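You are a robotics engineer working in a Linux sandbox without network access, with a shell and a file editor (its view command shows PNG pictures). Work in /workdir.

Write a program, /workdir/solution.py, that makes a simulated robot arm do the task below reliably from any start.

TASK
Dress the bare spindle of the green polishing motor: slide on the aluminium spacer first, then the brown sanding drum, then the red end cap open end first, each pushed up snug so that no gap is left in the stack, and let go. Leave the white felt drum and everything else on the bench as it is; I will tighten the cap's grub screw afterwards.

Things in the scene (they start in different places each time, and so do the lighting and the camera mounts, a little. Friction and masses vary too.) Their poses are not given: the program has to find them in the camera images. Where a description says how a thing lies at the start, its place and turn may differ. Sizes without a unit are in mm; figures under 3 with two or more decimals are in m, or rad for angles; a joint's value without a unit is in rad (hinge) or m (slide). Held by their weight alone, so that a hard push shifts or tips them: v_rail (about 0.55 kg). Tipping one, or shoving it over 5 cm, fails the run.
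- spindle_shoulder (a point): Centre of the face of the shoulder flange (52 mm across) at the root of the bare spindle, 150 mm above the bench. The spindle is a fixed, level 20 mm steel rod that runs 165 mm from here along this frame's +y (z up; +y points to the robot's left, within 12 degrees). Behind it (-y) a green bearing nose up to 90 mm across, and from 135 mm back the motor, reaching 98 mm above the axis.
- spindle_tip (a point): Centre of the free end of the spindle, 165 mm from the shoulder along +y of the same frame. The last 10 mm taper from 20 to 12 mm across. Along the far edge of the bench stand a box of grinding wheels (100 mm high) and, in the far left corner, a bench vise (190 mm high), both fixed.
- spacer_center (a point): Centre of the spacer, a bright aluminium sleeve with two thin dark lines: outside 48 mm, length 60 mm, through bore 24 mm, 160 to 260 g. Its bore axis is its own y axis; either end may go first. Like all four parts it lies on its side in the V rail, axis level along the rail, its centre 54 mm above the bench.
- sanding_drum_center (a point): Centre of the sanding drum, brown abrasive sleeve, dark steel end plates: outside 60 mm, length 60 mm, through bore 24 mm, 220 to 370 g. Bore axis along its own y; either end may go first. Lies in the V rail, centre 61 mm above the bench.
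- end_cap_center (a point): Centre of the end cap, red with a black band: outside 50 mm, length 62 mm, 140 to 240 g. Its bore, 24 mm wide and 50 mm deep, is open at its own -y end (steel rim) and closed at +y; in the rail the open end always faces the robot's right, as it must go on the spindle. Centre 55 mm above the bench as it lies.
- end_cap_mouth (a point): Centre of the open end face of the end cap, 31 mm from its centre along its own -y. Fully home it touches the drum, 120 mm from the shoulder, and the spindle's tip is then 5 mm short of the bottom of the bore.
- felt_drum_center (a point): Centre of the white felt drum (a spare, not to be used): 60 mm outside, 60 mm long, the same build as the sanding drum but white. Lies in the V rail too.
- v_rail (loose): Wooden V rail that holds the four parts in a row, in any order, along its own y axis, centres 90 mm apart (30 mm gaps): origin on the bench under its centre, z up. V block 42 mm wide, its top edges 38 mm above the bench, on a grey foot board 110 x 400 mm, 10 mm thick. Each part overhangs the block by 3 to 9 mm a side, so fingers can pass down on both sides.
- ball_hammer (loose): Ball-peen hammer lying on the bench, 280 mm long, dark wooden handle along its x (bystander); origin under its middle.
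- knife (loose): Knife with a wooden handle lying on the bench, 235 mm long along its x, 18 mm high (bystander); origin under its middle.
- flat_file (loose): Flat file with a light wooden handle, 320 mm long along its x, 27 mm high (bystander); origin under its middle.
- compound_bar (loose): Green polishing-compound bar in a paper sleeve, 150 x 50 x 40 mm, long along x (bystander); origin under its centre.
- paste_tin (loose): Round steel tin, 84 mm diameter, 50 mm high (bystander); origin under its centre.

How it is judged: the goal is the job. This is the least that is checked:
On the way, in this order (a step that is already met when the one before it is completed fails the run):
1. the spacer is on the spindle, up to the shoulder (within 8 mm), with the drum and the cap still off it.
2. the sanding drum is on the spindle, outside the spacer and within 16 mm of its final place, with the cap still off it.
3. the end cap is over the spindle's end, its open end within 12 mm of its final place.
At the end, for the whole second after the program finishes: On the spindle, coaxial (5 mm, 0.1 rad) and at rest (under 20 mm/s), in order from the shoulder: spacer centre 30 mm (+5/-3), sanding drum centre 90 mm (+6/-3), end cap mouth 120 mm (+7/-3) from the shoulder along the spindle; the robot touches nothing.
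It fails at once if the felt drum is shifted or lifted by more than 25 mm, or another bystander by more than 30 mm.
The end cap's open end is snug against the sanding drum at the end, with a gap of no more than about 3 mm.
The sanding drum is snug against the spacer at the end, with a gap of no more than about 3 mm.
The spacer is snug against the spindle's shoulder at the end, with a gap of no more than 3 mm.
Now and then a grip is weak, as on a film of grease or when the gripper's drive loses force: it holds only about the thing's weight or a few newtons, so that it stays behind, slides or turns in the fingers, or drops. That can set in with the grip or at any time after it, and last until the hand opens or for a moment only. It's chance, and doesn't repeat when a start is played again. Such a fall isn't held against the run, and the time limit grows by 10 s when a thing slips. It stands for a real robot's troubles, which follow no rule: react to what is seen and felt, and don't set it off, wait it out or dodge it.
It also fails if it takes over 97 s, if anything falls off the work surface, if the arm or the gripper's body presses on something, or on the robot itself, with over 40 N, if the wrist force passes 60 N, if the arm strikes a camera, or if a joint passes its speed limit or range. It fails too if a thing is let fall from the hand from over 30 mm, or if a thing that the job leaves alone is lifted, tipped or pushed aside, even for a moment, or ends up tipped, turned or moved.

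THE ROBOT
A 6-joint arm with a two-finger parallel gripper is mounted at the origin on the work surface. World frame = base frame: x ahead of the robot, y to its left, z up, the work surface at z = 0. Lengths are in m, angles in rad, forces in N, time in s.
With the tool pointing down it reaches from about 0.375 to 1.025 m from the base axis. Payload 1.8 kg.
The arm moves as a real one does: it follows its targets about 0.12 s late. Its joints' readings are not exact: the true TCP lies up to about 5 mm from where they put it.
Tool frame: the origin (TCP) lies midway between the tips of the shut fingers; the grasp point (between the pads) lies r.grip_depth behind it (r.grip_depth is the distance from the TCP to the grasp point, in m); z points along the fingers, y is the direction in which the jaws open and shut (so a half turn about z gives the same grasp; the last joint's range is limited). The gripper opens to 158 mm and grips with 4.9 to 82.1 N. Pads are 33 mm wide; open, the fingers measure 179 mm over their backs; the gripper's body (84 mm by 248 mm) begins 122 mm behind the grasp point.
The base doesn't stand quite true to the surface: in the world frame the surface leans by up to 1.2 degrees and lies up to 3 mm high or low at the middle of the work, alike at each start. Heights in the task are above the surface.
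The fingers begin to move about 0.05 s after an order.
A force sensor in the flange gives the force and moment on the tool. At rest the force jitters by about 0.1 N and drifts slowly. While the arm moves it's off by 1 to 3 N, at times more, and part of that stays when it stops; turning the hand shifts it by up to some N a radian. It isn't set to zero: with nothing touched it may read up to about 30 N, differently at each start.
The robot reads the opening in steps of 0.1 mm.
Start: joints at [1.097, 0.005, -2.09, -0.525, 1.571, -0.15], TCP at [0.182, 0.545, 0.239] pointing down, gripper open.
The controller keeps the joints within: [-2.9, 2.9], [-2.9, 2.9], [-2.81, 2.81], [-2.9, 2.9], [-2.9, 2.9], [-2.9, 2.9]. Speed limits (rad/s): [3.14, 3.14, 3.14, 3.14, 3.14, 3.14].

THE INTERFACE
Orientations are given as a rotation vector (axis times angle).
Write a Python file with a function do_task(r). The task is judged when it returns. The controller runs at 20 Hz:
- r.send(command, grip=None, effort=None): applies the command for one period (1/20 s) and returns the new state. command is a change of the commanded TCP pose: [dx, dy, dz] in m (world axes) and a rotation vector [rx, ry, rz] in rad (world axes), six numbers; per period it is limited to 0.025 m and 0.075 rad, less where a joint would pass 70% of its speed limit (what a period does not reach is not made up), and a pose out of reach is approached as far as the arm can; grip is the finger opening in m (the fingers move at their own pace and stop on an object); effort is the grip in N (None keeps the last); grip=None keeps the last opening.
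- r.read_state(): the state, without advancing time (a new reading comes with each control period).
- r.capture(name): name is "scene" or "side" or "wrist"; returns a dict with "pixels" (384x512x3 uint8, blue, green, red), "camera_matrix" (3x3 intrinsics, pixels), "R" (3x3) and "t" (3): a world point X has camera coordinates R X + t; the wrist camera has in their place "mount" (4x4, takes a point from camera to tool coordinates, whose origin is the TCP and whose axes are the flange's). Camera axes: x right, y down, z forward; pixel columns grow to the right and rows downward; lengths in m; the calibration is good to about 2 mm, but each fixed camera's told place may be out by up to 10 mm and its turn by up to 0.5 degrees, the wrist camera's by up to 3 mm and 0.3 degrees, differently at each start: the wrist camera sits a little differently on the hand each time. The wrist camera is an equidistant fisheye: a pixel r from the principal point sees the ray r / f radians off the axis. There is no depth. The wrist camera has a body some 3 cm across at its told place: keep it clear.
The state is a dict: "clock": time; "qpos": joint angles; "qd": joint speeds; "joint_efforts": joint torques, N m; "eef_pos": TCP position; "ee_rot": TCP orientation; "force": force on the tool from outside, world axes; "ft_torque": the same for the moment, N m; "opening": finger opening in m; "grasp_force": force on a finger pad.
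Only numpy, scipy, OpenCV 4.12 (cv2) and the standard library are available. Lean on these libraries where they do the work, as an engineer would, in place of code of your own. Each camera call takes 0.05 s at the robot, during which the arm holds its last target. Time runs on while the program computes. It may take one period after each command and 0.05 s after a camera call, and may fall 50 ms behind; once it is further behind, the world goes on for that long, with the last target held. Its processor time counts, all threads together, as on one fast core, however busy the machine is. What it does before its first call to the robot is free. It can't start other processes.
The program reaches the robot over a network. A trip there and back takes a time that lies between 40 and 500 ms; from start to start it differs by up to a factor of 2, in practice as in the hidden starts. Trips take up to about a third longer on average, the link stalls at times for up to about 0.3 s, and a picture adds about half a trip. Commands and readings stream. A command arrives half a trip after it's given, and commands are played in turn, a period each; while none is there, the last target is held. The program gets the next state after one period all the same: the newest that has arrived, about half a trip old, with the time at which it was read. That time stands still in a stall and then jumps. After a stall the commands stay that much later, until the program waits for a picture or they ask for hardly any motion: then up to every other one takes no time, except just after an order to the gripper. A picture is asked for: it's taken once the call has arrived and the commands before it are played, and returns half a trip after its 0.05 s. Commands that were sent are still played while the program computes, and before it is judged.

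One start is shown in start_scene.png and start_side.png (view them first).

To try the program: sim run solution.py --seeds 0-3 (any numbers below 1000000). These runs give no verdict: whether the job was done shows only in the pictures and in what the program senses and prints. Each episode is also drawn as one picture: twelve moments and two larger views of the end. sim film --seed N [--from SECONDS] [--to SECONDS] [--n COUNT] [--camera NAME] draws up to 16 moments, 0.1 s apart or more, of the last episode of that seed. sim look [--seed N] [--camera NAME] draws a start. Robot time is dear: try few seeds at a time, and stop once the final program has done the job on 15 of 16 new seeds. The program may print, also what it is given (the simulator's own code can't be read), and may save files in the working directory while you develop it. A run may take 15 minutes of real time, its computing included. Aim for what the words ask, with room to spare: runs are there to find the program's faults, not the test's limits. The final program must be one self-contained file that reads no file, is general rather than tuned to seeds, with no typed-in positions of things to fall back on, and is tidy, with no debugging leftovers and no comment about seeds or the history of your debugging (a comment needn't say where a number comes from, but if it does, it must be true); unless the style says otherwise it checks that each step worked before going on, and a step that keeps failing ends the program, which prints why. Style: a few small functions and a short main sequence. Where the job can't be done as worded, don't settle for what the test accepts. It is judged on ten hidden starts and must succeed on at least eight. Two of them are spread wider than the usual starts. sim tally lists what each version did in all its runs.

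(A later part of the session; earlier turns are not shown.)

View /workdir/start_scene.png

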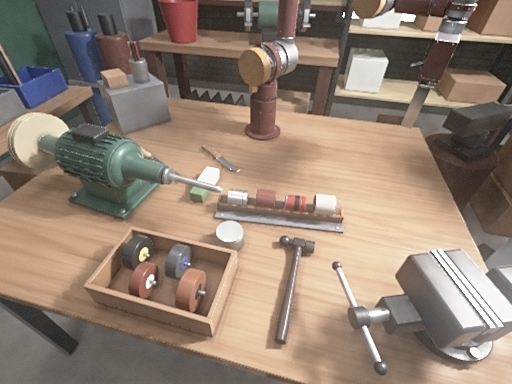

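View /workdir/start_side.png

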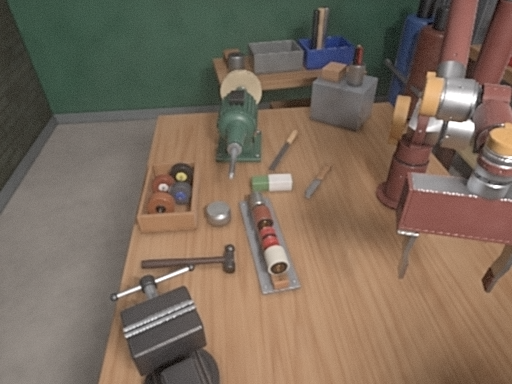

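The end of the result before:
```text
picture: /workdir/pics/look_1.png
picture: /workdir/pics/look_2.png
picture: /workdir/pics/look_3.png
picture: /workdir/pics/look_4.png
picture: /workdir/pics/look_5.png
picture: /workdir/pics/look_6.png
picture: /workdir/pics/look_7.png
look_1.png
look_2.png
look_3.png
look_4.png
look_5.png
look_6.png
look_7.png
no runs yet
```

```bash
cd /workdir; python3 -c "
import cv2,numpy as np
im=[cv2.imread(f'pics/look_{i}.png') for i in range(1,8)]
print([i.shape for i in im])
cv2.imwrite('m.png',np.vstack([np.hstack(im[:3]),np.hstack(im[3:6])]))"
```

View /workdir/m.png

View /workdir/pics/look_7.png

```text
[(384, 512, 3), (384, 512, 3), (384, 512, 3), (384, 512, 3), (384, 512, 3), (384, 512, 3), (384, 512, 3)]
```

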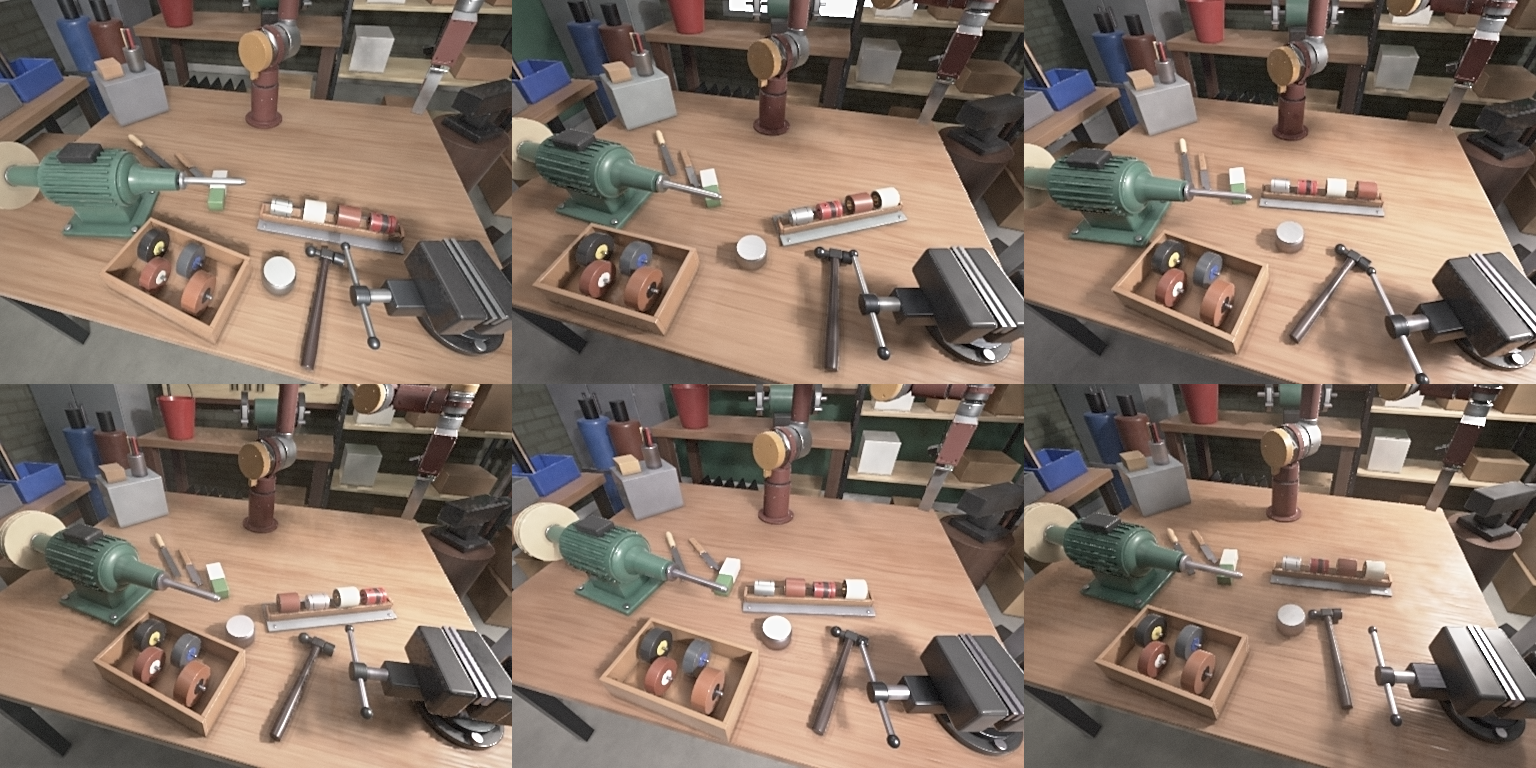

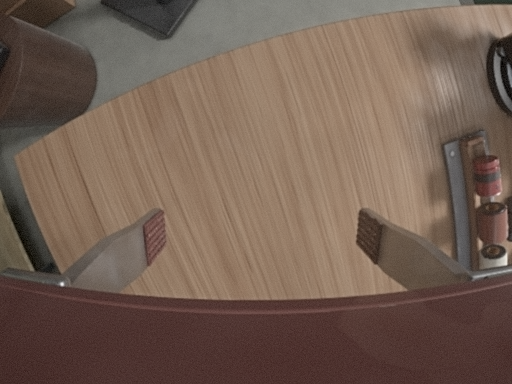

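```bash
cd /workdir; mkdir -p d; cat > ex1.py <<'E'
import numpy as np, cv2, pickle
from scipy.spatial.transform import Rotation as Rot
np.set_printoptions(precision=4,suppress=True)
def do_task(r):
    s=r.read_state(); print(s, r.grip_depth)
    D={}
    for n in ['scene','side','wrist']:
        c=r.capture(n); D[n]=c; print(n,{k:v for k,v in c.items() if k!='pixels'})
    D['s']=s
    pickle.dump(D,open('d/ex1.pkl','wb'))
    print(Rot.from_rotvec(s['ee_rot']).as_matrix())
    for i in range(10):
        s=r.send([0.005,0,0,0,0,0]); print(s['clock'],s['eef_pos'],s['force'])
    for i in range(15):
        s=r.send([0,0,0,0,0,0]); print(s['clock'],s['eef_pos'],s['force'])
E
sim run ex1.py --seeds 1
```

```text
seed 1: ran (3.07 s)
  peaks (forces smoothed over 0.04 s; joint_speed as a share of its limit): {'wrist_N': 1.89, 'joint_speed': 0.05}
  printed:
    {'clock': 0.0, 'qpos': array([ 1.0975,  0.0055, -2.0905, -0.5184,  1.5709, -0.1505]), 'qd': array([-0.0032,  0.0001,  0.0003,  0.    , -0.003 ,  0.001 ]), 'joint_efforts': array([ -0.0603, -38.641 ,  30.765 ,  -5.4914,  -0.0148,   0.0078]), 'eef_pos': array([0.1814, 0.5434, 0.2371]), 'ee_rot': array([ 2.5471,  1.8339, -0.0097]), 'force': array([  1.4525, -10.8475,  -4.7148]), 'ft_torque': array([-0.1161,  0.0411, -0.122 ]), 'grasp_force': 0.0, 'opening': 0.15789899999999998} 0.0115
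    scene {'camera_matrix': array([[261.8522,   0.    , 250.7682],
           [  0.    , 261.8522, 187.0871],
           [  0.    ,   0.    ,   1.    ]]), 'R': array([[-0.2346,  0.9721,  0.0004],
           [ 0.6851,  0.1656, -0.7094],
           [-0.6897, -0.1661, -0.7048]]), 't': array([ 0.0616, -0.3295,  1.2182])}
    side {'camera_matrix': array([[369.6759,   0.    , 258.9802],
           [  0.    , 369.6759, 195.7907],
           [  0.    ,   0.    ,   1.    ]]), 'R': array([[-0.9955,  0.095 ,  0.0029],
           [ 0.0601,  0.6526, -0.7553],
           [-0.0737, -0.7517, -0.6554]]), 't': array([0.5146, 0.0084, 1.3212])}
    wrist {'camera_matrix': array([[297.3186,   0.    , 253.4692],
           [  0.    , 297.3186, 197.7547],
           [  0.    ,   0.    ,   1.    ]]), 'mount': array([[-0.0002, -0.9784, -0.2065,  0.0697],
           [ 1.    , -0.0001, -0.0006, -0.0092],
           [ 0.0005, -0.2065,  0.9784, -0.2275],
           [ 0.    ,  0.    ,  0.    ,  1.    ]])}
    [[ 0.3172  0.9484 -0.0032]
     [ 0.9483 -0.3172 -0.0061]
     [-0.0068 -0.0011 -1.    ]]
    0.4917 [0.1814 0.5435 0.2372] [  1.4178 -10.7835  -4.8221]
    0.5417 [0.1814 0.5435 0.2372] [  1.506  -10.3585  -4.6466]
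    0.5917 [0.1814 0.5435 0.2372] [  1.0149 -10.9548  -4.9227]
    0.6417 [0.182  0.5439 0.2377] [-0.8014 -9.8901 -5.6659]
    0.6917 [0.1861 0.5442 0.2394] [  0.0219 -11.1036  -5.739 ]
    0.7417 [0.1916 0.545  0.241 ] [  0.9217 -10.1109  -4.3429]
    0.7917 [0.1968 0.5455 0.2412] [ 1.0115 -9.7703 -4.1458]
    0.8417 [0.2021 0.5453 0.2406] [  1.5272 -10.6429  -3.7566]
    0.8917 [0.2074 0.545  0.2398] [  1.6179 -10.3697  -4.9418]
    0.9417 [0.2127 0.545  0.2393] [ 0.8082 -9.1936 -5.0037]
    0.9917 [0.218 0.545 0.239] [  1.6061 -10.1991  -4.7269]
    1.0417 [0.2233 0.5451 0.2388] [  1.4366 -11.3272  -3.9089]
    1.0917 [0.2285 0.5451 0.2387] [  2.2211 -10.2423  -4.4138]
    1.1417 [0.232  0.5449 0.2385] [  3.4775 -10.4658  -5.0122]
    1.1917 [0.2324 0.545  0.2383] [  1.9677 -10.1789  -4.8126]
    1.2417 [0.2322 0.5451 0.2382] [ 1.537  -9.9975 -4.3585]
    1.2917 [0.2325 0.545  0.2383] [  1.9221 -10.0652  -3.8559]
    1.3417 [0.2324 0.5451 0.2383] [  1.9076 -10.3568  -3.6484]
    1.3917 [0.2322 0.5451 0.2383] [  1.5646 -10.6596  -3.7807]
    1.4417 [0.2324 0.545  0.2383] [  1.7329 -10.361   -3.9662]
    1.4917 [0.2324 0.545  0.2383] [  1.6645 -10.2615  -3.8855]
    1.5417 [0.2323 0.5451 0.2383] [  1.6311 -10.3161  -4.0419]
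    1.5917 [0.2325 0.5452 0.2384] [  1.6002 -10.0421  -4.1936]
    1.6417 [0.2326 0.5453 0.2386] [  2.0514 -10.0118  -4.1112]
    1.6917 [0.2325 0.5454 0.2385] [  1.6306 -10.2929  -4.2654]
seed 1 drawn, picture: /workdir/pics/film_1_1.png
1 run
```

```bash
cd /workdir; cat > t.py <<'E'
import pickle,numpy as np,cv2
D=pickle.load(open('d/ex1.pkl','rb'))
def bp(c,u,v,z):
    d=c['R'].T@np.linalg.inv(c['camera_matrix'])@[u,v,1]; o=-c['R'].T@c['t']
    return o+d*(z-o[2])/d[2]
c=D['scene']
print(-c['R'].T@c['t'], -D['side']['R'].T@D['side']['t'])
for u,v,z in [(182,180,.15),(245,182,.15),(281,208,.055),(383,223,.055),(440,260,.19),(480,330,0.1)]: print(bp(c,u,v,z).round(3))
cv2.imwrite('m.png',cv2.resize(np.hstack([D['scene']['pixels'],D['side']['pixels']]),None,fx=2,fy=2,interpolation=cv2.INTER_CUBIC))
E
python3 t.py
```

View /workdir/m.png

```text
[1.08032986 0.19704768 0.62483663] [0.60915519 0.93878285 0.87075787]
[ 0.633 -0.098  0.15 ]
[0.601 0.066 0.15 ]
[0.585 0.167 0.055]
[0.573 0.444 0.055]
[0.758 0.478 0.19 ]
[0.83 0.57 0.1 ]
```

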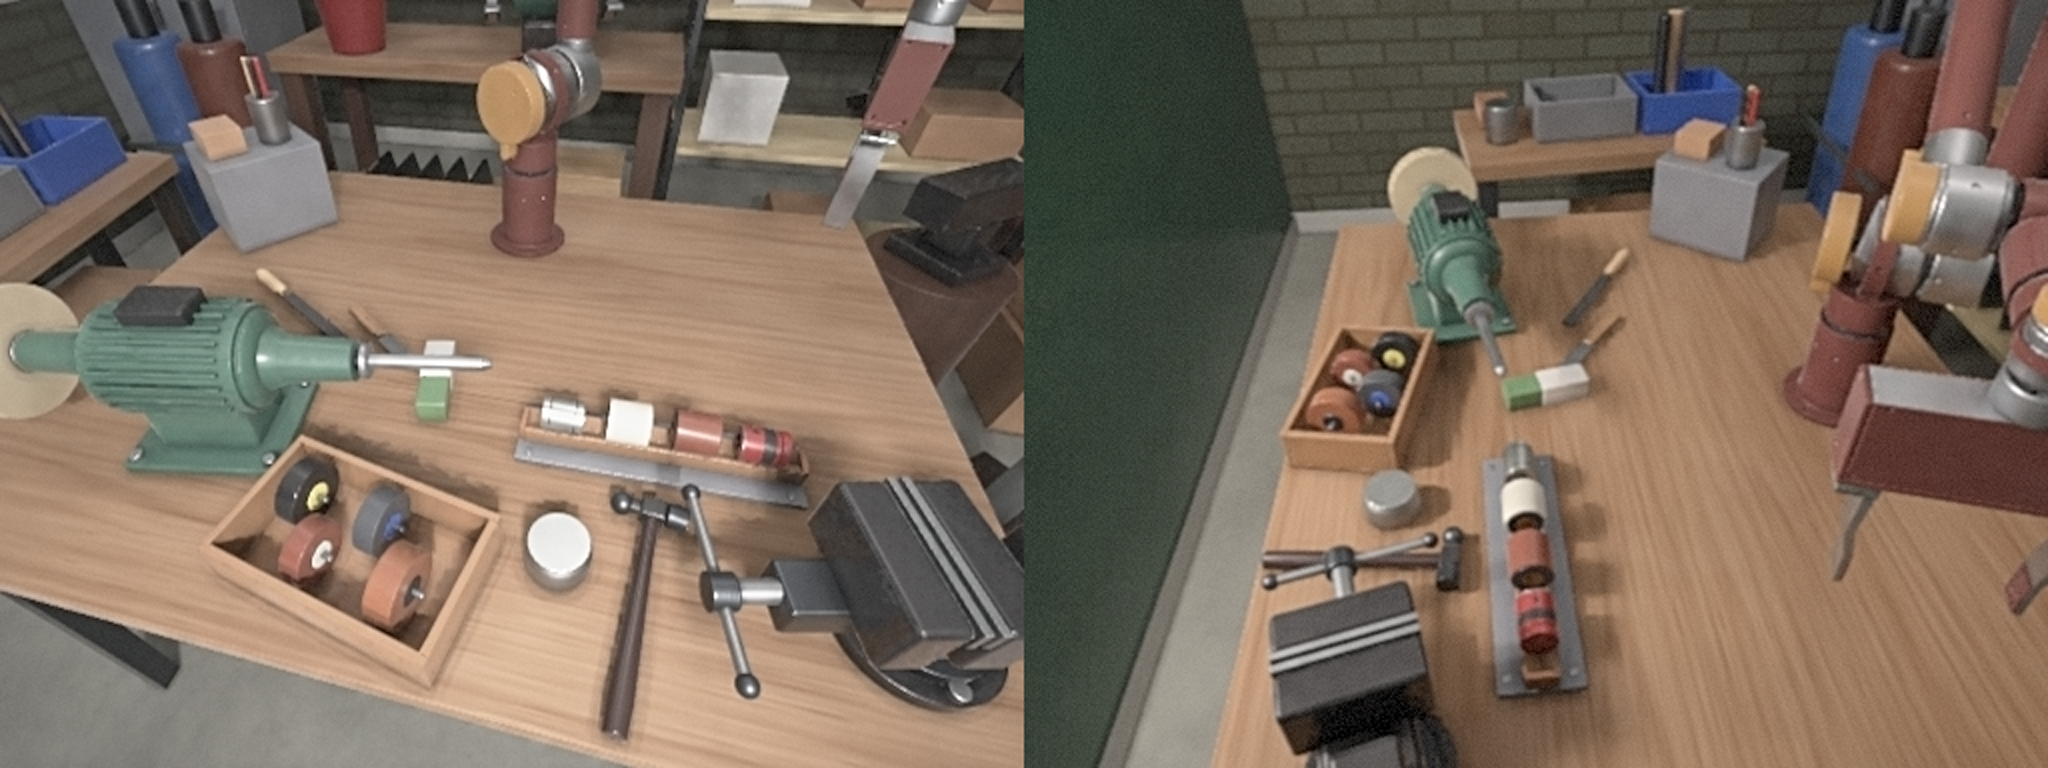

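```bash
cd /workdir; cat > ex2.py <<'E'
import numpy as np, cv2, pickle, time
from scipy.spatial.transform import Rotation as Rot
np.set_printoptions(precision=4,suppress=True)
def down(yaw): return Rot.from_euler('z',yaw)*Rot.from_euler('x',np.pi)
def do_task(r):
    s=r.read_state()
    P=[s['eef_pos'].copy(),Rot.from_rotvec(s['ee_rot'])]
    log=[]
    def move(p,R,v=0.4,w=1.3):
        dp=np.array(p)-P[0]; dr=(R*P[1].inv()).as_rotvec()
        n=int(max(np.linalg.norm(dp)/v,np.linalg.norm(dr)/w,0.3)*1.5*20)+1
        u=np.linspace(0,1,n+1); u=np.diff(u*u*(3-2*u))
        for k in u: log.append(r.send(np.r_[dp*k,dr*k]))
        P[:]=np.array(p),R
        for k in range(6): log.append(r.send(np.zeros(6)))
    D=[]
    def snap(n):
        c=r.capture(n); s=r.read_state(); s2=r.send(np.zeros(6)); c['name']=n; c['s']=s; D.append(c)
        print(n,s['clock'],s2['clock'],s['eef_pos'],s['eef_pos']-P[0],(Rot.from_rotvec(s['ee_rot'])*P[1].inv()).as_rotvec(),s['force'],s['qpos'])
    snap('scene');snap('side');snap('wrist')
    move([0.5,0.32,0.26],down(-np.pi/2)); snap('wrist')
    move([0.52,0.25,0.16],down(-np.pi/2)); snap('wrist')
    move([0.52,0.03,0.22],down(-np.pi/2)); snap('wrist')
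    move([0.68,0.03,0.22],down(-np.pi/2)); snap('wrist')
    for k in range(30): log.append(r.send(np.zeros(6),grip=0.05))
    print([(round(s['clock'],2),round(s['opening'],4)) for s in log[-30:]])
    snap('wrist');snap('scene');snap('side')
    pickle.dump((D,log),open('d/ex2_%d.pkl'%int(D[0]['t'][0]*1e5),'wb'))
E
sim run ex2.py --seeds 1-3; ls d
```

```text
seed 1: ran (11.55 s)
  peaks (forces smoothed over 0.04 s; joint_speed as a share of its limit): {'wrist_N': 3.87, 'joint_speed': 0.31}
  printed:
    scene 0.125 0.175 [0.1813 0.5435 0.2371] [-0.      0.0001  0.0001] [0.0001 0.     0.    ] [  1.3919 -10.5167  -4.6896] [ 1.0976  0.0055 -2.0904 -0.5184  1.571  -0.1505]
    side 0.3417 0.3917 [0.1814 0.5435 0.2372] [0.0001 0.0001 0.0001] [ 0.0002 -0.0001 -0.    ] [  1.673  -10.8077  -4.4408] [ 1.0975  0.0055 -2.0903 -0.5184  1.5709 -0.1505]
    wrist 0.5583 0.6083 [0.1814 0.5435 0.2372] [0.     0.0001 0.0001] [ 0.0002 -0.0001 -0.    ] [  1.3345 -10.3983  -4.3055] [ 1.0975  0.0055 -2.0903 -0.5184  1.5709 -0.1505]
    wrist 4.375 4.425 [0.501  0.3221 0.2616] [0.001  0.0021 0.0016] [-0.0063  0.0006  0.0002] [-5.0846 -3.6446 -5.2604] [ 0.429   0.0258 -2.0058 -0.4577  1.5653  1.9995]
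    wrist 5.3917 5.4417 [0.5217 0.2518 0.1619] [0.0017 0.0018 0.0019] [-0.0075  0.0014 -0.0008] [-4.9792 -4.0374 -4.8247] [ 0.3039  0.1347 -2.1717 -0.732   1.564   1.8756]
    wrist 6.8083 6.8583 [0.5206 0.032  0.2208] [0.0006 0.002  0.0008] [-0.0068  0.0015  0.0002] [-3.9782 -3.6831 -4.797 ] [-0.1006 -0.092  -2.2312 -0.5676  1.5638  1.47  ]
    wrist 7.975 8.025 [0.6806 0.0307 0.2216] [0.0006 0.0007 0.0016] [-0.0068  0.0011 -0.0009] [-3.7934 -4.9265 -4.4342] [-0.0787  0.2501 -1.8533 -0.5321  1.5639  1.493 ]
    [(8.07, 0.1579), (8.12, 0.1579), (8.18, 0.1557), (8.22, 0.1457), (8.28, 0.1325), (8.32, 0.1181), (8.38, 0.1033), (8.43, 0.0884), (8.47, 0.0734), (8.53, 0.0594), (8.57, 0.0533), (8.62, 0.0512), (8.68, 0.0504), (8.72, 0.0502), (8.78, 0.0501), (8.82, 0.0501), (8.88, 0.05), (8.93, 0.05), (8.97, 0.05), (9.03, 0.05), (9.07, 0.05), (9.12, 0.05), (9.18, 0.05), (9.22, 0.05), (9.28, 0.05), (9.32, 0.05), (9.38, 0.05), (9.43, 0.05), (9.47, 0.05), (9.53, 0.05)]
    wrist 9.6917 9.7417 [0.6808 0.0321 0.2213] [0.0008 0.0021 0.0013] [-0.0068  0.002   0.0003] [-4.2652 -4.2259 -4.1326] [-0.0766  0.2514 -1.852  -0.5312  1.5639  1.4939]
    scene 9.9083 9.9583 [0.6808 0.0321 0.2213] [0.0008 0.0021 0.0013] [-0.0068  0.002   0.0003] [-4.9201 -4.505  -4.0986] [-0.0766  0.2514 -1.852  -0.5312  1.5639  1.4939]
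    side 10.125 10.175 [0.6808 0.0321 0.2212] [0.0008 0.0021 0.0012] [-0.0068  0.002   0.0003] [-4.8599 -4.2924 -3.8216] [-0.0766  0.2514 -1.8521 -0.5312  1.5638  1.4939]
seed 2: ran (11.61 s)
  peaks (forces smoothed over 0.04 s; joint_speed as a share of its limit): {'wrist_N': 3.87, 'joint_speed': 0.31}
  printed:
    scene 0.1333 0.1833 [0.1814 0.5435 0.2371] [-0.      0.0001  0.0001] [ 0.0001 -0.      0.    ] [ -0.6548  -4.15   -16.1015] [ 1.0976  0.0055 -2.0904 -0.5184  1.571  -0.1505]
    side 0.3583 0.4083 [0.1814 0.5435 0.2372] [0.0001 0.0001 0.0001] [ 0.0002 -0.0001 -0.    ] [ -0.192   -4.2202 -15.8832] [ 1.0975  0.0055 -2.0903 -0.5184  1.5709 -0.1505]
    wrist 0.575 0.625 [0.1814 0.5435 0.2372] [0.     0.0001 0.0001] [ 0.0002 -0.0001  0.    ] [ -0.4853  -3.9759 -15.6748] [ 1.0975  0.0055 -2.0903 -0.5184  1.5709 -0.1505]
    wrist 4.4 4.45 [0.501  0.3221 0.2616] [0.001  0.0021 0.0016] [-0.0063  0.0006  0.0002] [ -2.5877  -2.983  -15.034 ] [ 0.429   0.0258 -2.0058 -0.4577  1.5653  1.9995]
    wrist 5.4167 5.4667 [0.5218 0.2519 0.1619] [0.0018 0.0019 0.0019] [-0.0075  0.0013 -0.0009] [ -4.5818  -2.4196 -15.4581] [ 0.3039  0.1347 -2.1715 -0.732   1.564   1.8756]
    wrist 6.8417 6.8917 [0.5206 0.032  0.2208] [0.0006 0.002  0.0008] [-0.0068  0.0015  0.0002] [ -2.8211  -2.9686 -15.9619] [-0.1006 -0.092  -2.2312 -0.5676  1.5638  1.47  ]
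    wrist 8.0083 8.0583 [0.6806 0.0306 0.2216] [0.0006 0.0006 0.0016] [-0.0069  0.0011 -0.001 ] [ -3.0992  -3.6694 -15.5679] [-0.0788  0.2501 -1.8533 -0.5321  1.5639  1.493 ]
    [(8.11, 0.1579), (8.16, 0.1579), (8.21, 0.1568), (8.26, 0.1477), (8.31, 0.1348), (8.36, 0.1205), (8.41, 0.1058), (8.46, 0.0908), (8.51, 0.0759), (8.56, 0.0613), (8.61, 0.054), (8.66, 0.0514), (8.71, 0.0505), (8.76, 0.0502), (8.81, 0.0501), (8.86, 0.0501), (8.91, 0.0501), (8.96, 0.05), (9.01, 0.05), (9.06, 0.05), (9.11, 0.05), (9.16, 0.05), (9.21, 0.05), (9.26, 0.05), (9.31, 0.05), (9.36, 0.05), (9.41, 0.05), (9.46, 0.05), (9.51, 0.05), (9.56, 0.05)]
    wrist 9.7333 9.7833 [0.6808 0.0321 0.2213] [0.0008 0.0021 0.0013] [-0.0068  0.0019  0.0003] [ -3.5512  -3.9336 -15.6131] [-0.0766  0.2514 -1.852  -0.5312  1.5639  1.4939]
    scene 9.95 10.0 [0.6808 0.0321 0.2213] [0.0008 0.0021 0.0013] [-0.0068  0.0019  0.0003] [ -3.4406  -3.4577 -15.857 ] [-0.0766  0.2514 -1.852  -0.5312  1.5639  1.4939]
    side 10.175 10.225 [0.6808 0.0321 0.2213] [0.0008 0.0021 0.0013] [-0.0068  0.002   0.0003] [ -3.2665  -3.4639 -15.849 ] [-0.0766  0.2514 -1.852  -0.5312  1.5638  1.4939]
seed 3: ran (11.3 s)
  peaks (forces smoothed over 0.04 s; joint_speed as a share of its limit): {'wrist_N': 3.87, 'joint_speed': 0.31}
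  printed:
    scene 0.1083 0.1583 [0.1813 0.5435 0.2371] [-0.      0.0001  0.0001] [0.0001 0.     0.    ] [5.0515 0.2043 0.9169] [ 1.0976  0.0055 -2.0904 -0.5184  1.571  -0.1505]
    side 0.3 0.35 [0.1814 0.5435 0.2372] [0.     0.0001 0.0001] [ 0.0002 -0.0001  0.    ] [4.8495 0.4285 1.03  ] [ 1.0975  0.0055 -2.0903 -0.5184  1.5709 -0.1505]
    wrist 0.5 0.55 [0.1814 0.5435 0.2372] [0.0001 0.0001 0.0001] [ 0.0002 -0.0001 -0.    ] [5.052  0.0525 1.0884] [ 1.0975  0.0055 -2.0903 -0.5184  1.5709 -0.1505]
    wrist 4.2917 4.3417 [0.501  0.3221 0.2617] [0.001  0.0021 0.0017] [-0.0063  0.0006  0.0003] [ 3.7616 -1.8895  0.6929] [ 0.429   0.0258 -2.0058 -0.4577  1.5653  1.9995]
    wrist 5.2833 5.3333 [0.5218 0.2519 0.162 ] [0.0018 0.0019 0.002 ] [-0.0075  0.0013 -0.0009] [ 3.6969 -1.7143 -0.8699] [ 0.3039  0.1347 -2.1715 -0.732   1.564   1.8756]
    wrist 6.675 6.725 [0.5206 0.032  0.2207] [0.0006 0.002  0.0007] [-0.0069  0.0015  0.0002] [ 3.6118 -1.6827  1.2479] [-0.1006 -0.0919 -2.2312 -0.5677  1.5638  1.4701]
    wrist 7.8167 7.8667 [0.6805 0.0306 0.2216] [0.0005 0.0006 0.0016] [-0.0068  0.0011 -0.001 ] [ 3.899  -2.3757  0.3504] [-0.0788  0.2501 -1.8533 -0.5321  1.5639  1.493 ]
    [(7.92, 0.1579), (7.97, 0.1579), (8.02, 0.153), (8.07, 0.1415), (8.12, 0.1277), (8.17, 0.1132), (8.22, 0.0984), (8.27, 0.0834), (8.32, 0.0684), (8.37, 0.0566), (8.42, 0.0523), (8.47, 0.0508), (8.52, 0.0503), (8.57, 0.0501), (8.62, 0.0501), (8.67, 0.0501), (8.72, 0.05), (8.77, 0.05), (8.82, 0.05), (8.87, 0.05), (8.92, 0.05), (8.97, 0.05), (9.02, 0.05), (9.07, 0.05), (9.12, 0.05), (9.17, 0.05), (9.22, 0.05), (9.27, 0.05), (9.32, 0.05), (9.37, 0.05)]
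    wrist 9.5083 9.5583 [0.6807 0.0321 0.2212] [0.0007 0.0021 0.0012] [-0.0068  0.0021  0.0003] [ 3.6619 -2.0498 -0.1104] [-0.0766  0.2514 -1.8521 -0.5311  1.5639  1.4939]
    scene 9.7 9.75 [0.6808 0.0321 0.2212] [0.0008 0.0021 0.0012] [-0.0068  0.002   0.0003] [ 3.0738 -2.2651  0.0038] [-0.0766  0.2514 -1.852  -0.5311  1.5639  1.4939]
    side 9.8917 9.9417 [0.6808 0.0321 0.2213] [0.0008 0.0021 0.0013] [-0.0068  0.002   0.0003] [ 3.5555 -2.2792  0.2511] [-0.0766  0.2514 -1.852  -0.5311  1.5639  1.4939]
seed 1 drawn, picture: /workdir/pics/film_4_1.png
seed 2 drawn, picture: /workdir/pics/film_4_2.png
seed 3 drawn, picture: /workdir/pics/film_4_3.png
3 run
ex1.pkl
ex2_3220.pkl
ex2_6157.pkl
ex2_7174.pkl
```

```bash
cd /workdir; cat > t.py <<'E'
import pickle,numpy as np,cv2,glob
rows=[]
for f in ['6157','3220','7174']:
    D,log=pickle.load(open(f'd/ex2_{f}.pkl','rb'))
    print(D[2]['mount'].round(4),D[2]['camera_matrix'].round(1))
    rows.append(np.hstack([D[i]['pixels'] for i in (3,4,5,7)]))
cv2.imwrite('m.png',np.vstack(rows))
E
python3 t.py
```

View /workdir/m.png

```text
[[-2.000e-04 -9.784e-01 -2.065e-01  6.970e-02]
 [ 1.000e+00 -1.000e-04 -6.000e-04 -9.200e-03]
 [ 5.000e-04 -2.065e-01  9.784e-01 -2.275e-01]
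 [ 0.000e+00  0.000e+00  0.000e+00  1.000e+00]] [[297.3   0.  253.5]
 [  0.  297.3 197.8]
 [  0.    0.    1. ]]
[[-2.000e-04 -9.784e-01 -2.065e-01  6.970e-02]
 [ 1.000e+00 -1.000e-04 -6.000e-04 -9.200e-03]
 [ 5.000e-04 -2.065e-01  9.784e-01 -2.275e-01]
 [ 0.000e+00  0.000e+00  0.000e+00  1.000e+00]] [[297.3   0.  253.5]
 [  0.  297.3 197.8]
 [  0.    0.    1. ]]
[[-2.000e-04 -9.784e-01 -2.065e-01  6.970e-02]
 [ 1.000e+00 -1.000e-04 -6.000e-04 -9.200e-03]
 [ 5.000e-04 -2.065e-01  9.784e-01 -2.275e-01]
 [ 0.000e+00  0.000e+00  0.000e+00  1.000e+00]] [[297.3   0.  253.5]
 [  0.  297.3 197.8]
 [  0.    0.    1. ]]
```

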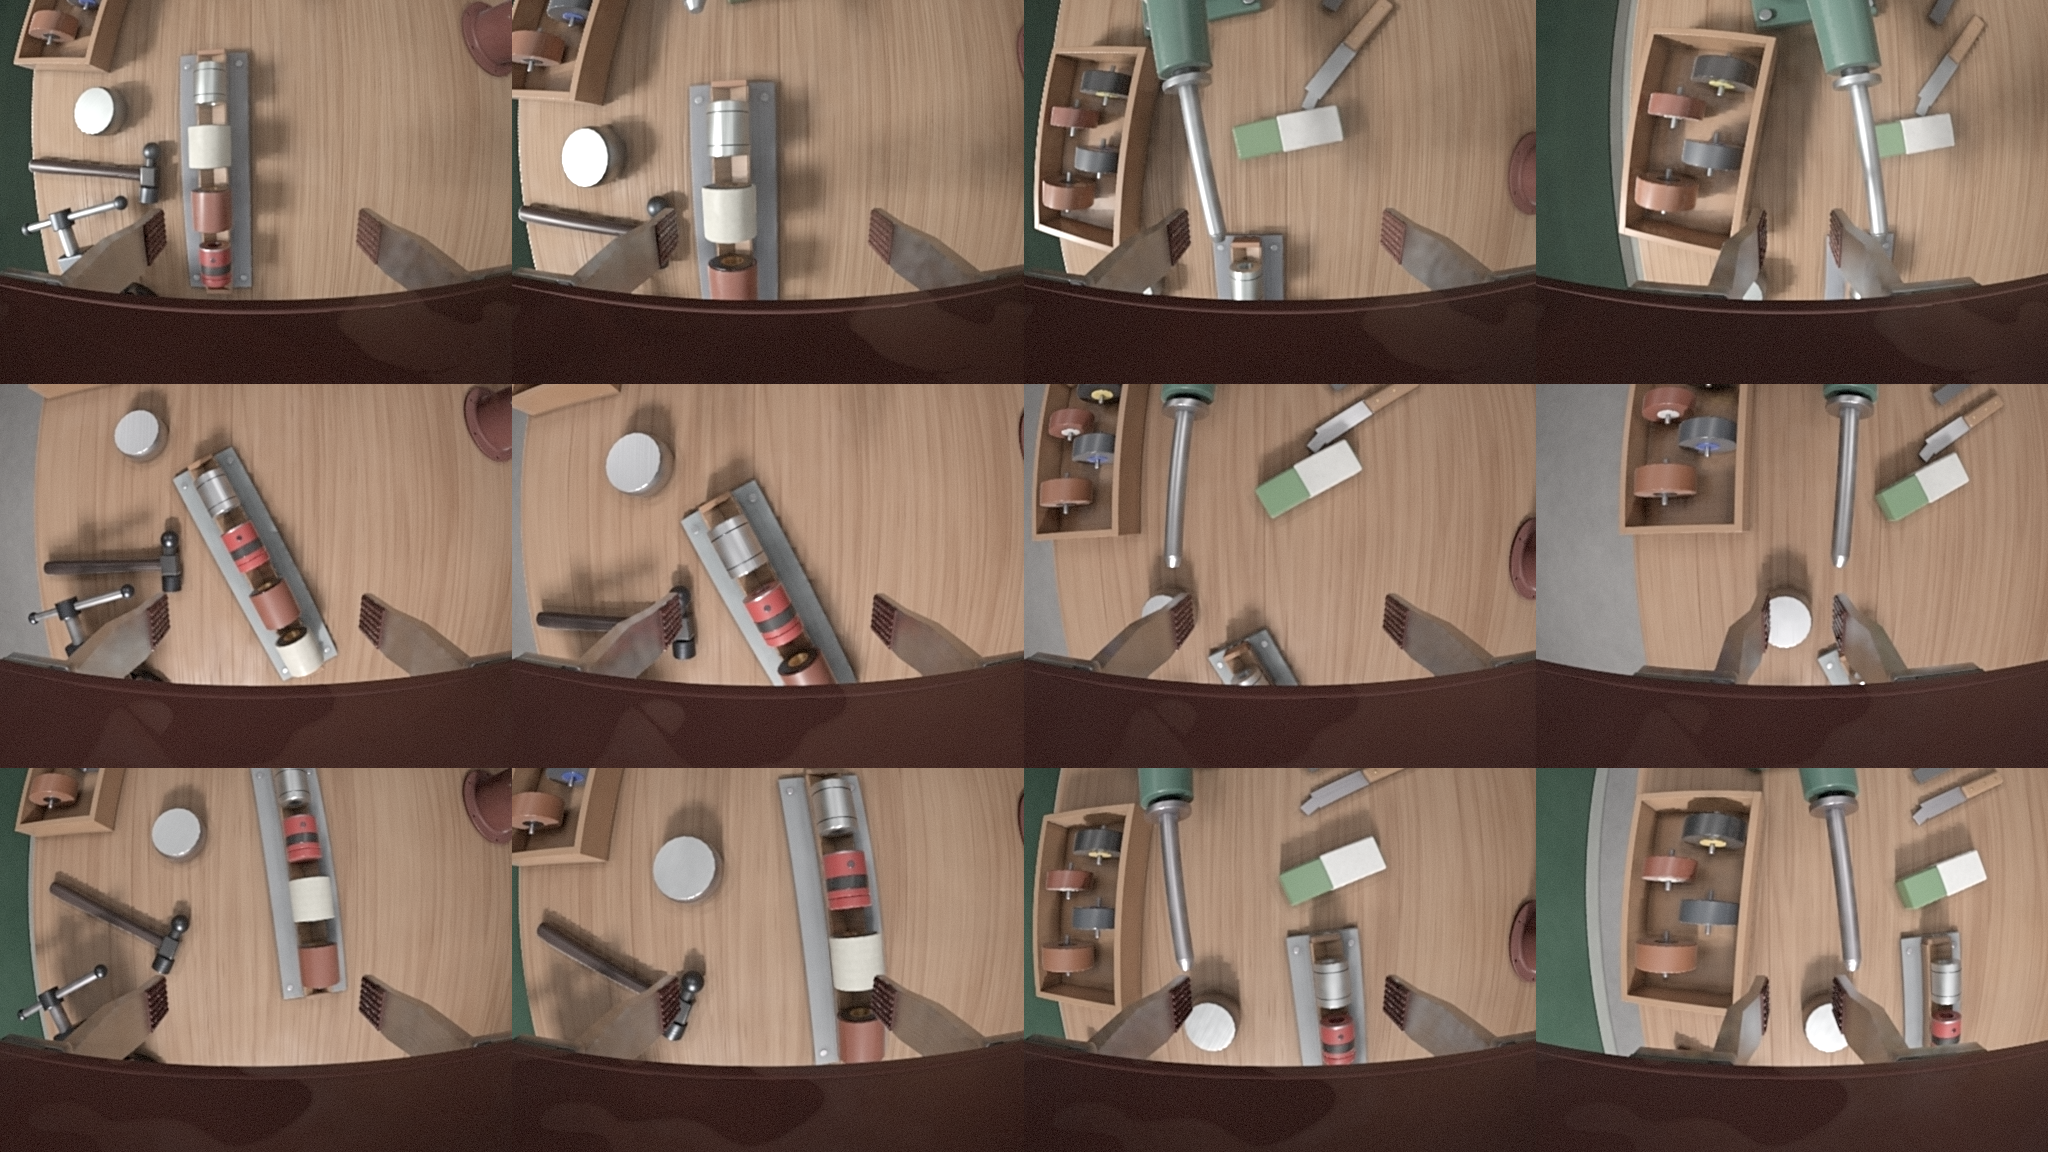

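```bash
cd /workdir; cat > t.py <<'E'
import pickle,numpy as np,cv2,glob
L={f:pickle.load(open(f'd/ex2_{f}.pkl','rb'))[0] for f in ['6157','3220','7174']}
def cr(f,i,u,v,w=110,h=250): return cv2.resize(L[f][i]['pixels'][v:v+h,u:u+w],None,fx=3.4,fy=3.4,interpolation=cv2.INTER_CUBIC)
cv2.imwrite('m.png',np.vstack([np.hstack([cr('6157',4,165,60,h=200),cr('3220',4,190,100,h=200),cr('7174',4,275,0,h=200),cr('3220',7,260,0,h=200),cr('7174',7,260,10,h=200)]),np.hstack([cr('6157',5,120,50,h=200),cr('6157',6,280,50,h=200),cr('3220',5,110,0,h=200),cr('6157',7,180,150,h=200),cr('6157',7,280,150,h=200)])]))
E
python3 t.py
```

View /workdir/m.png

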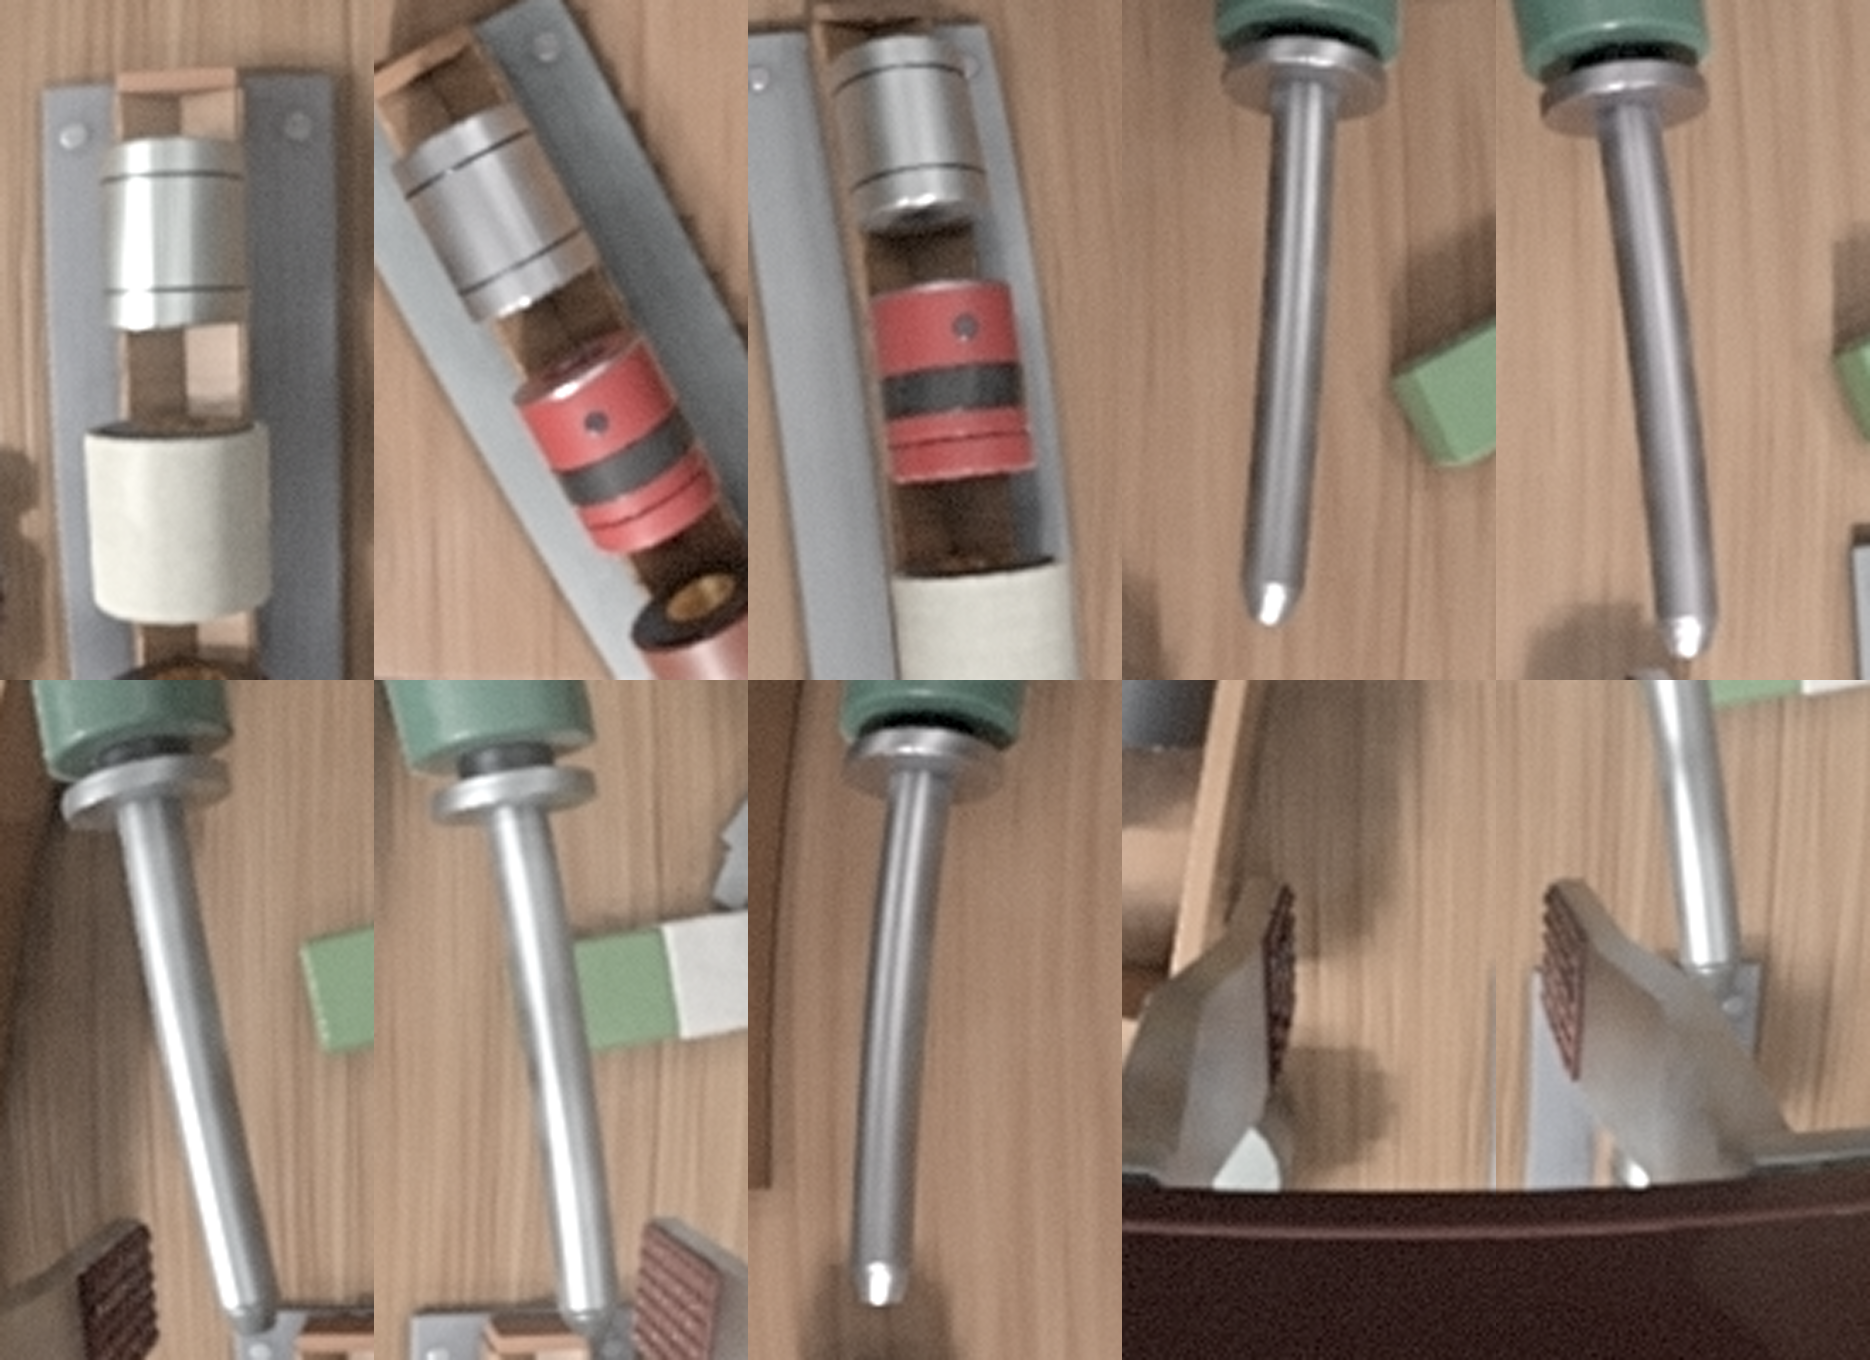

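```bash
cd /workdir; cat > t.py <<'E'
import pickle,numpy as np,cv2,glob
import matplotlib
E
python3 t.py; cat > t.py <<'E'
import pickle,numpy as np,cv2,glob
np.set_printoptions(precision=3,suppress=True,linewidth=200)
L={f:pickle.load(open(f'd/ex2_{f}.pkl','rb'))[0] for f in ['6157','3220','7174']}
ims=[cv2.imread(f'pics/look_{i}.png')[130:290,130:430] for i in range(1,7)]+[L[f][3]['pixels'][100:260,100:400] for f in L]+[L[f][1]['pixels'][150:310,100:400] for f in L]
out=[]
for im in ims:
    h=cv2.cvtColor(cv2.GaussianBlur(im,(0,0),1).astype(np.float32)/255,cv2.COLOR_BGR2HSV)
    H=(h[...,0]+180)%360-180
    a=cv2.applyColorMap(np.clip((H+10)*255/50,0,255).astype(np.uint8),cv2.COLORMAP_JET)
    b=cv2.applyColorMap(np.clip(h[...,1]*255/.8,0,255).astype(np.uint8),cv2.COLORMAP_JET)
    print(np.median(H),np.median(h[...,1]),np.median(h[...,2]))
    out.append(np.vstack([im,a,b]))
cv2.imwrite('m.png',np.vstack([np.hstack(out[:6]),np.hstack(out[6:])]))
D,log=pickle.load(open(f'd/ex2_6157.pkl','rb'))
for s in log[82:150]: print(round(s['clock'],2),(s['eef_pos']*1000).round(1),s['force'])
E
python3 t.py
```

View /workdir/m.png

```text
25.71428 0.31843573 0.6745098
24.54544 0.32323226 0.74509805
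24.347809 0.30044836 0.81960785
24.99997 0.30316737 0.7647059
22.15384 0.31481475 0.78039217
23.999985 0.29842925 0.7254902
26.999954 0.28961742 0.64705884
24.642838 0.30219775 0.6745098
25.384598 0.28735623 0.68235296
26.363632 0.38150284 0.6156863
26.129013 0.39024383 0.59607846
24.590149 0.38333327 0.60784316
4.97 [517.6 265.5 181.8] [-4.519 -5.612 -5.594]
5.03 [518.8 257.9 170.9] [-3.985 -5.943 -7.206]
5.08 [519.2 252.9 163.7] [-4.92  -6.257 -7.955]
5.12 [519.8 251.3 161.1] [-4.222 -5.065 -6.118]
5.17 [521.5 251.6 161.9] [-4.983 -4.243 -4.8  ]
5.22 [523.2 252.2 163.5] [-3.983 -3.392 -3.494]
5.49 [521.5 251.6 161.6] [-4.472 -4.626 -4.48 ]
5.54 [521.5 251.7 161.6] [-4.327 -4.168 -3.944]
5.59 [521.4 251.7 161.5] [-4.676 -4.13  -4.1  ]
5.64 [521.1 251.3 161.2] [-4.732 -2.437 -4.529]
5.69 [520.7 248.1 160.9] [-5.053 -1.817 -6.14 ]
5.74 [521.2 241.4 162.6] [-5.1   -2.23  -5.699]
5.79 [522.  232.3 166.1] [-4.593 -2.036 -5.488]
5.84 [522.5 220.5 170. ] [-4.492 -2.59  -4.461]
5.89 [522.7 206.4 174. ] [-4.826 -2.529 -5.755]
5.94 [522.6 190.6 178.3] [-5.095 -3.68  -5.459]
5.99 [522.8 173.7 183.1] [-5.927 -4.153 -4.639]
6.04 [523.  155.8 188.2] [-4.11  -4.397 -4.494]
6.09 [523.2 137.7 193.4] [-4.461 -3.334 -5.181]
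6.14 [523.3 119.6 198.5] [-4.585 -3.758 -4.722]
6.19 [523.3 102.1 203.4] [-4.859 -3.367 -4.887]
6.24 [523.4  85.6 208.1] [-4.921 -4.348 -3.648]
6.29 [523.4  70.5 212.2] [-4.084 -5.004 -4.11 ]
6.34 [522.7  57.3 215.2] [-5.37  -6.111 -4.918]
6.39 [521.6  46.7 217. ] [-5.57  -4.988 -3.721]
6.44 [520.6  38.8 218.2] [-4.105 -5.668 -4.333]
6.49 [519.8  34.2 218.8] [-3.839 -6.819 -5.107]
6.54 [519.5  32.6 219.1] [-4.227 -4.504 -4.95 ]
6.59 [519.5  32.1 219.4] [-3.855 -4.125 -5.069]
6.64 [519.8  32.  219.7] [-3.876 -3.952 -4.687]
6.91 [520.8  32.  221. ] [-4.309 -3.976 -4.762]
6.96 [520.8  32.  221.1] [-4.173 -3.493 -4.632]
7.01 [520.9  32.  221.2] [-4.372 -4.028 -5.069]
7.06 [522.   31.9 222.1] [-6.714 -4.771 -6.019]
7.11 [527.1  32.  223.8] [-8.402 -2.054 -3.745]
7.16 [535.9  30.7 224.6] [-7.561 -2.782 -4.714]
7.21 [547.3  29.2 224.4] [-7.907 -5.489 -4.922]
7.26 [561.7  29.  224.2] [-6.298 -4.611 -5.347]
7.31 [578.7  28.4 224.4] [-6.837 -4.584 -4.062]
7.36 [597.3  27.7 224.8] [-6.533 -5.09  -3.693]
7.41 [615.8  27.4 225. ] [-5.115 -5.099 -3.616]
7.46 [633.2  27.2 224.6] [-3.43  -4.612 -3.608]
7.51 [648.8  26.9 223.9] [-3.446 -5.461 -3.98 ]
7.56 [662.1  26.6 223.3] [-2.795 -5.026 -4.816]
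7.61 [672.3  26.5 222.8] [-2.379 -3.925 -5.764]
7.66 [678.4  26.3 222.4] [-2.64  -5.302 -4.604]
7.71 [680.7  26.5 222. ] [-2.91  -4.605 -4.437]
7.76 [680.9  27.5 221.7] [-3.885 -4.98  -3.861]
7.81 [680.7  28.7 221.6] [-4.408 -3.941 -4.257]
8.07 [680.7  31.5 221.8] [-4.535 -4.481 -4.131]
8.12 [680.9  31.7 222. ] [-3.772 -4.717 -4.153]
8.18 [681.1  31.8 222.3] [-4.048 -4.429 -3.867]
8.22 [681.2  31.9 222.4] [-4.235 -4.542 -4.018]
8.28 [681.2  32.  222.3] [-4.687 -4.585 -4.286]
8.32 [681.2  32.  222. ] [-4.028 -4.443 -4.147]
8.38 [681.   32.  221.6] [-4.703 -4.832 -4.158]
8.43 [681.   32.1 221.5] [-4.605 -4.847 -4.538]
8.47 [681.1  32.  221.5] [-4.391 -4.677 -4.389]
8.53 [681.1  32.1 221.5] [-4.662 -4.45  -4.382]
8.57 [681.1  32.1 221.5] [-4.791 -4.799 -4.369]
8.62 [681.   32.1 221.4] [-4.392 -4.829 -4.186]
8.68 [681.1  32.1 221.5] [-4.793 -4.615 -4.111]
8.72 [681.1  32.1 221.5] [-4.584 -4.486 -4.243]
8.78 [681.1  32.1 221.4] [-4.865 -4.568 -4.503]
8.82 [681.   32.1 221.4] [-4.872 -4.593 -4.116]
8.88 [681.1  32.1 221.5] [-4.831 -4.55  -4.002]
8.93 [681.1  32.1 221.5] [-5.04  -4.538 -4.069]
8.97 [681.1  32.1 221.5] [-5.083 -4.378 -4.301]
Traceback (most recent call last):
  File "/workdir/t.py", line 2, in <module>
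    import matplotlib
ModuleNotFoundError: No module named 'matplotlib'
```

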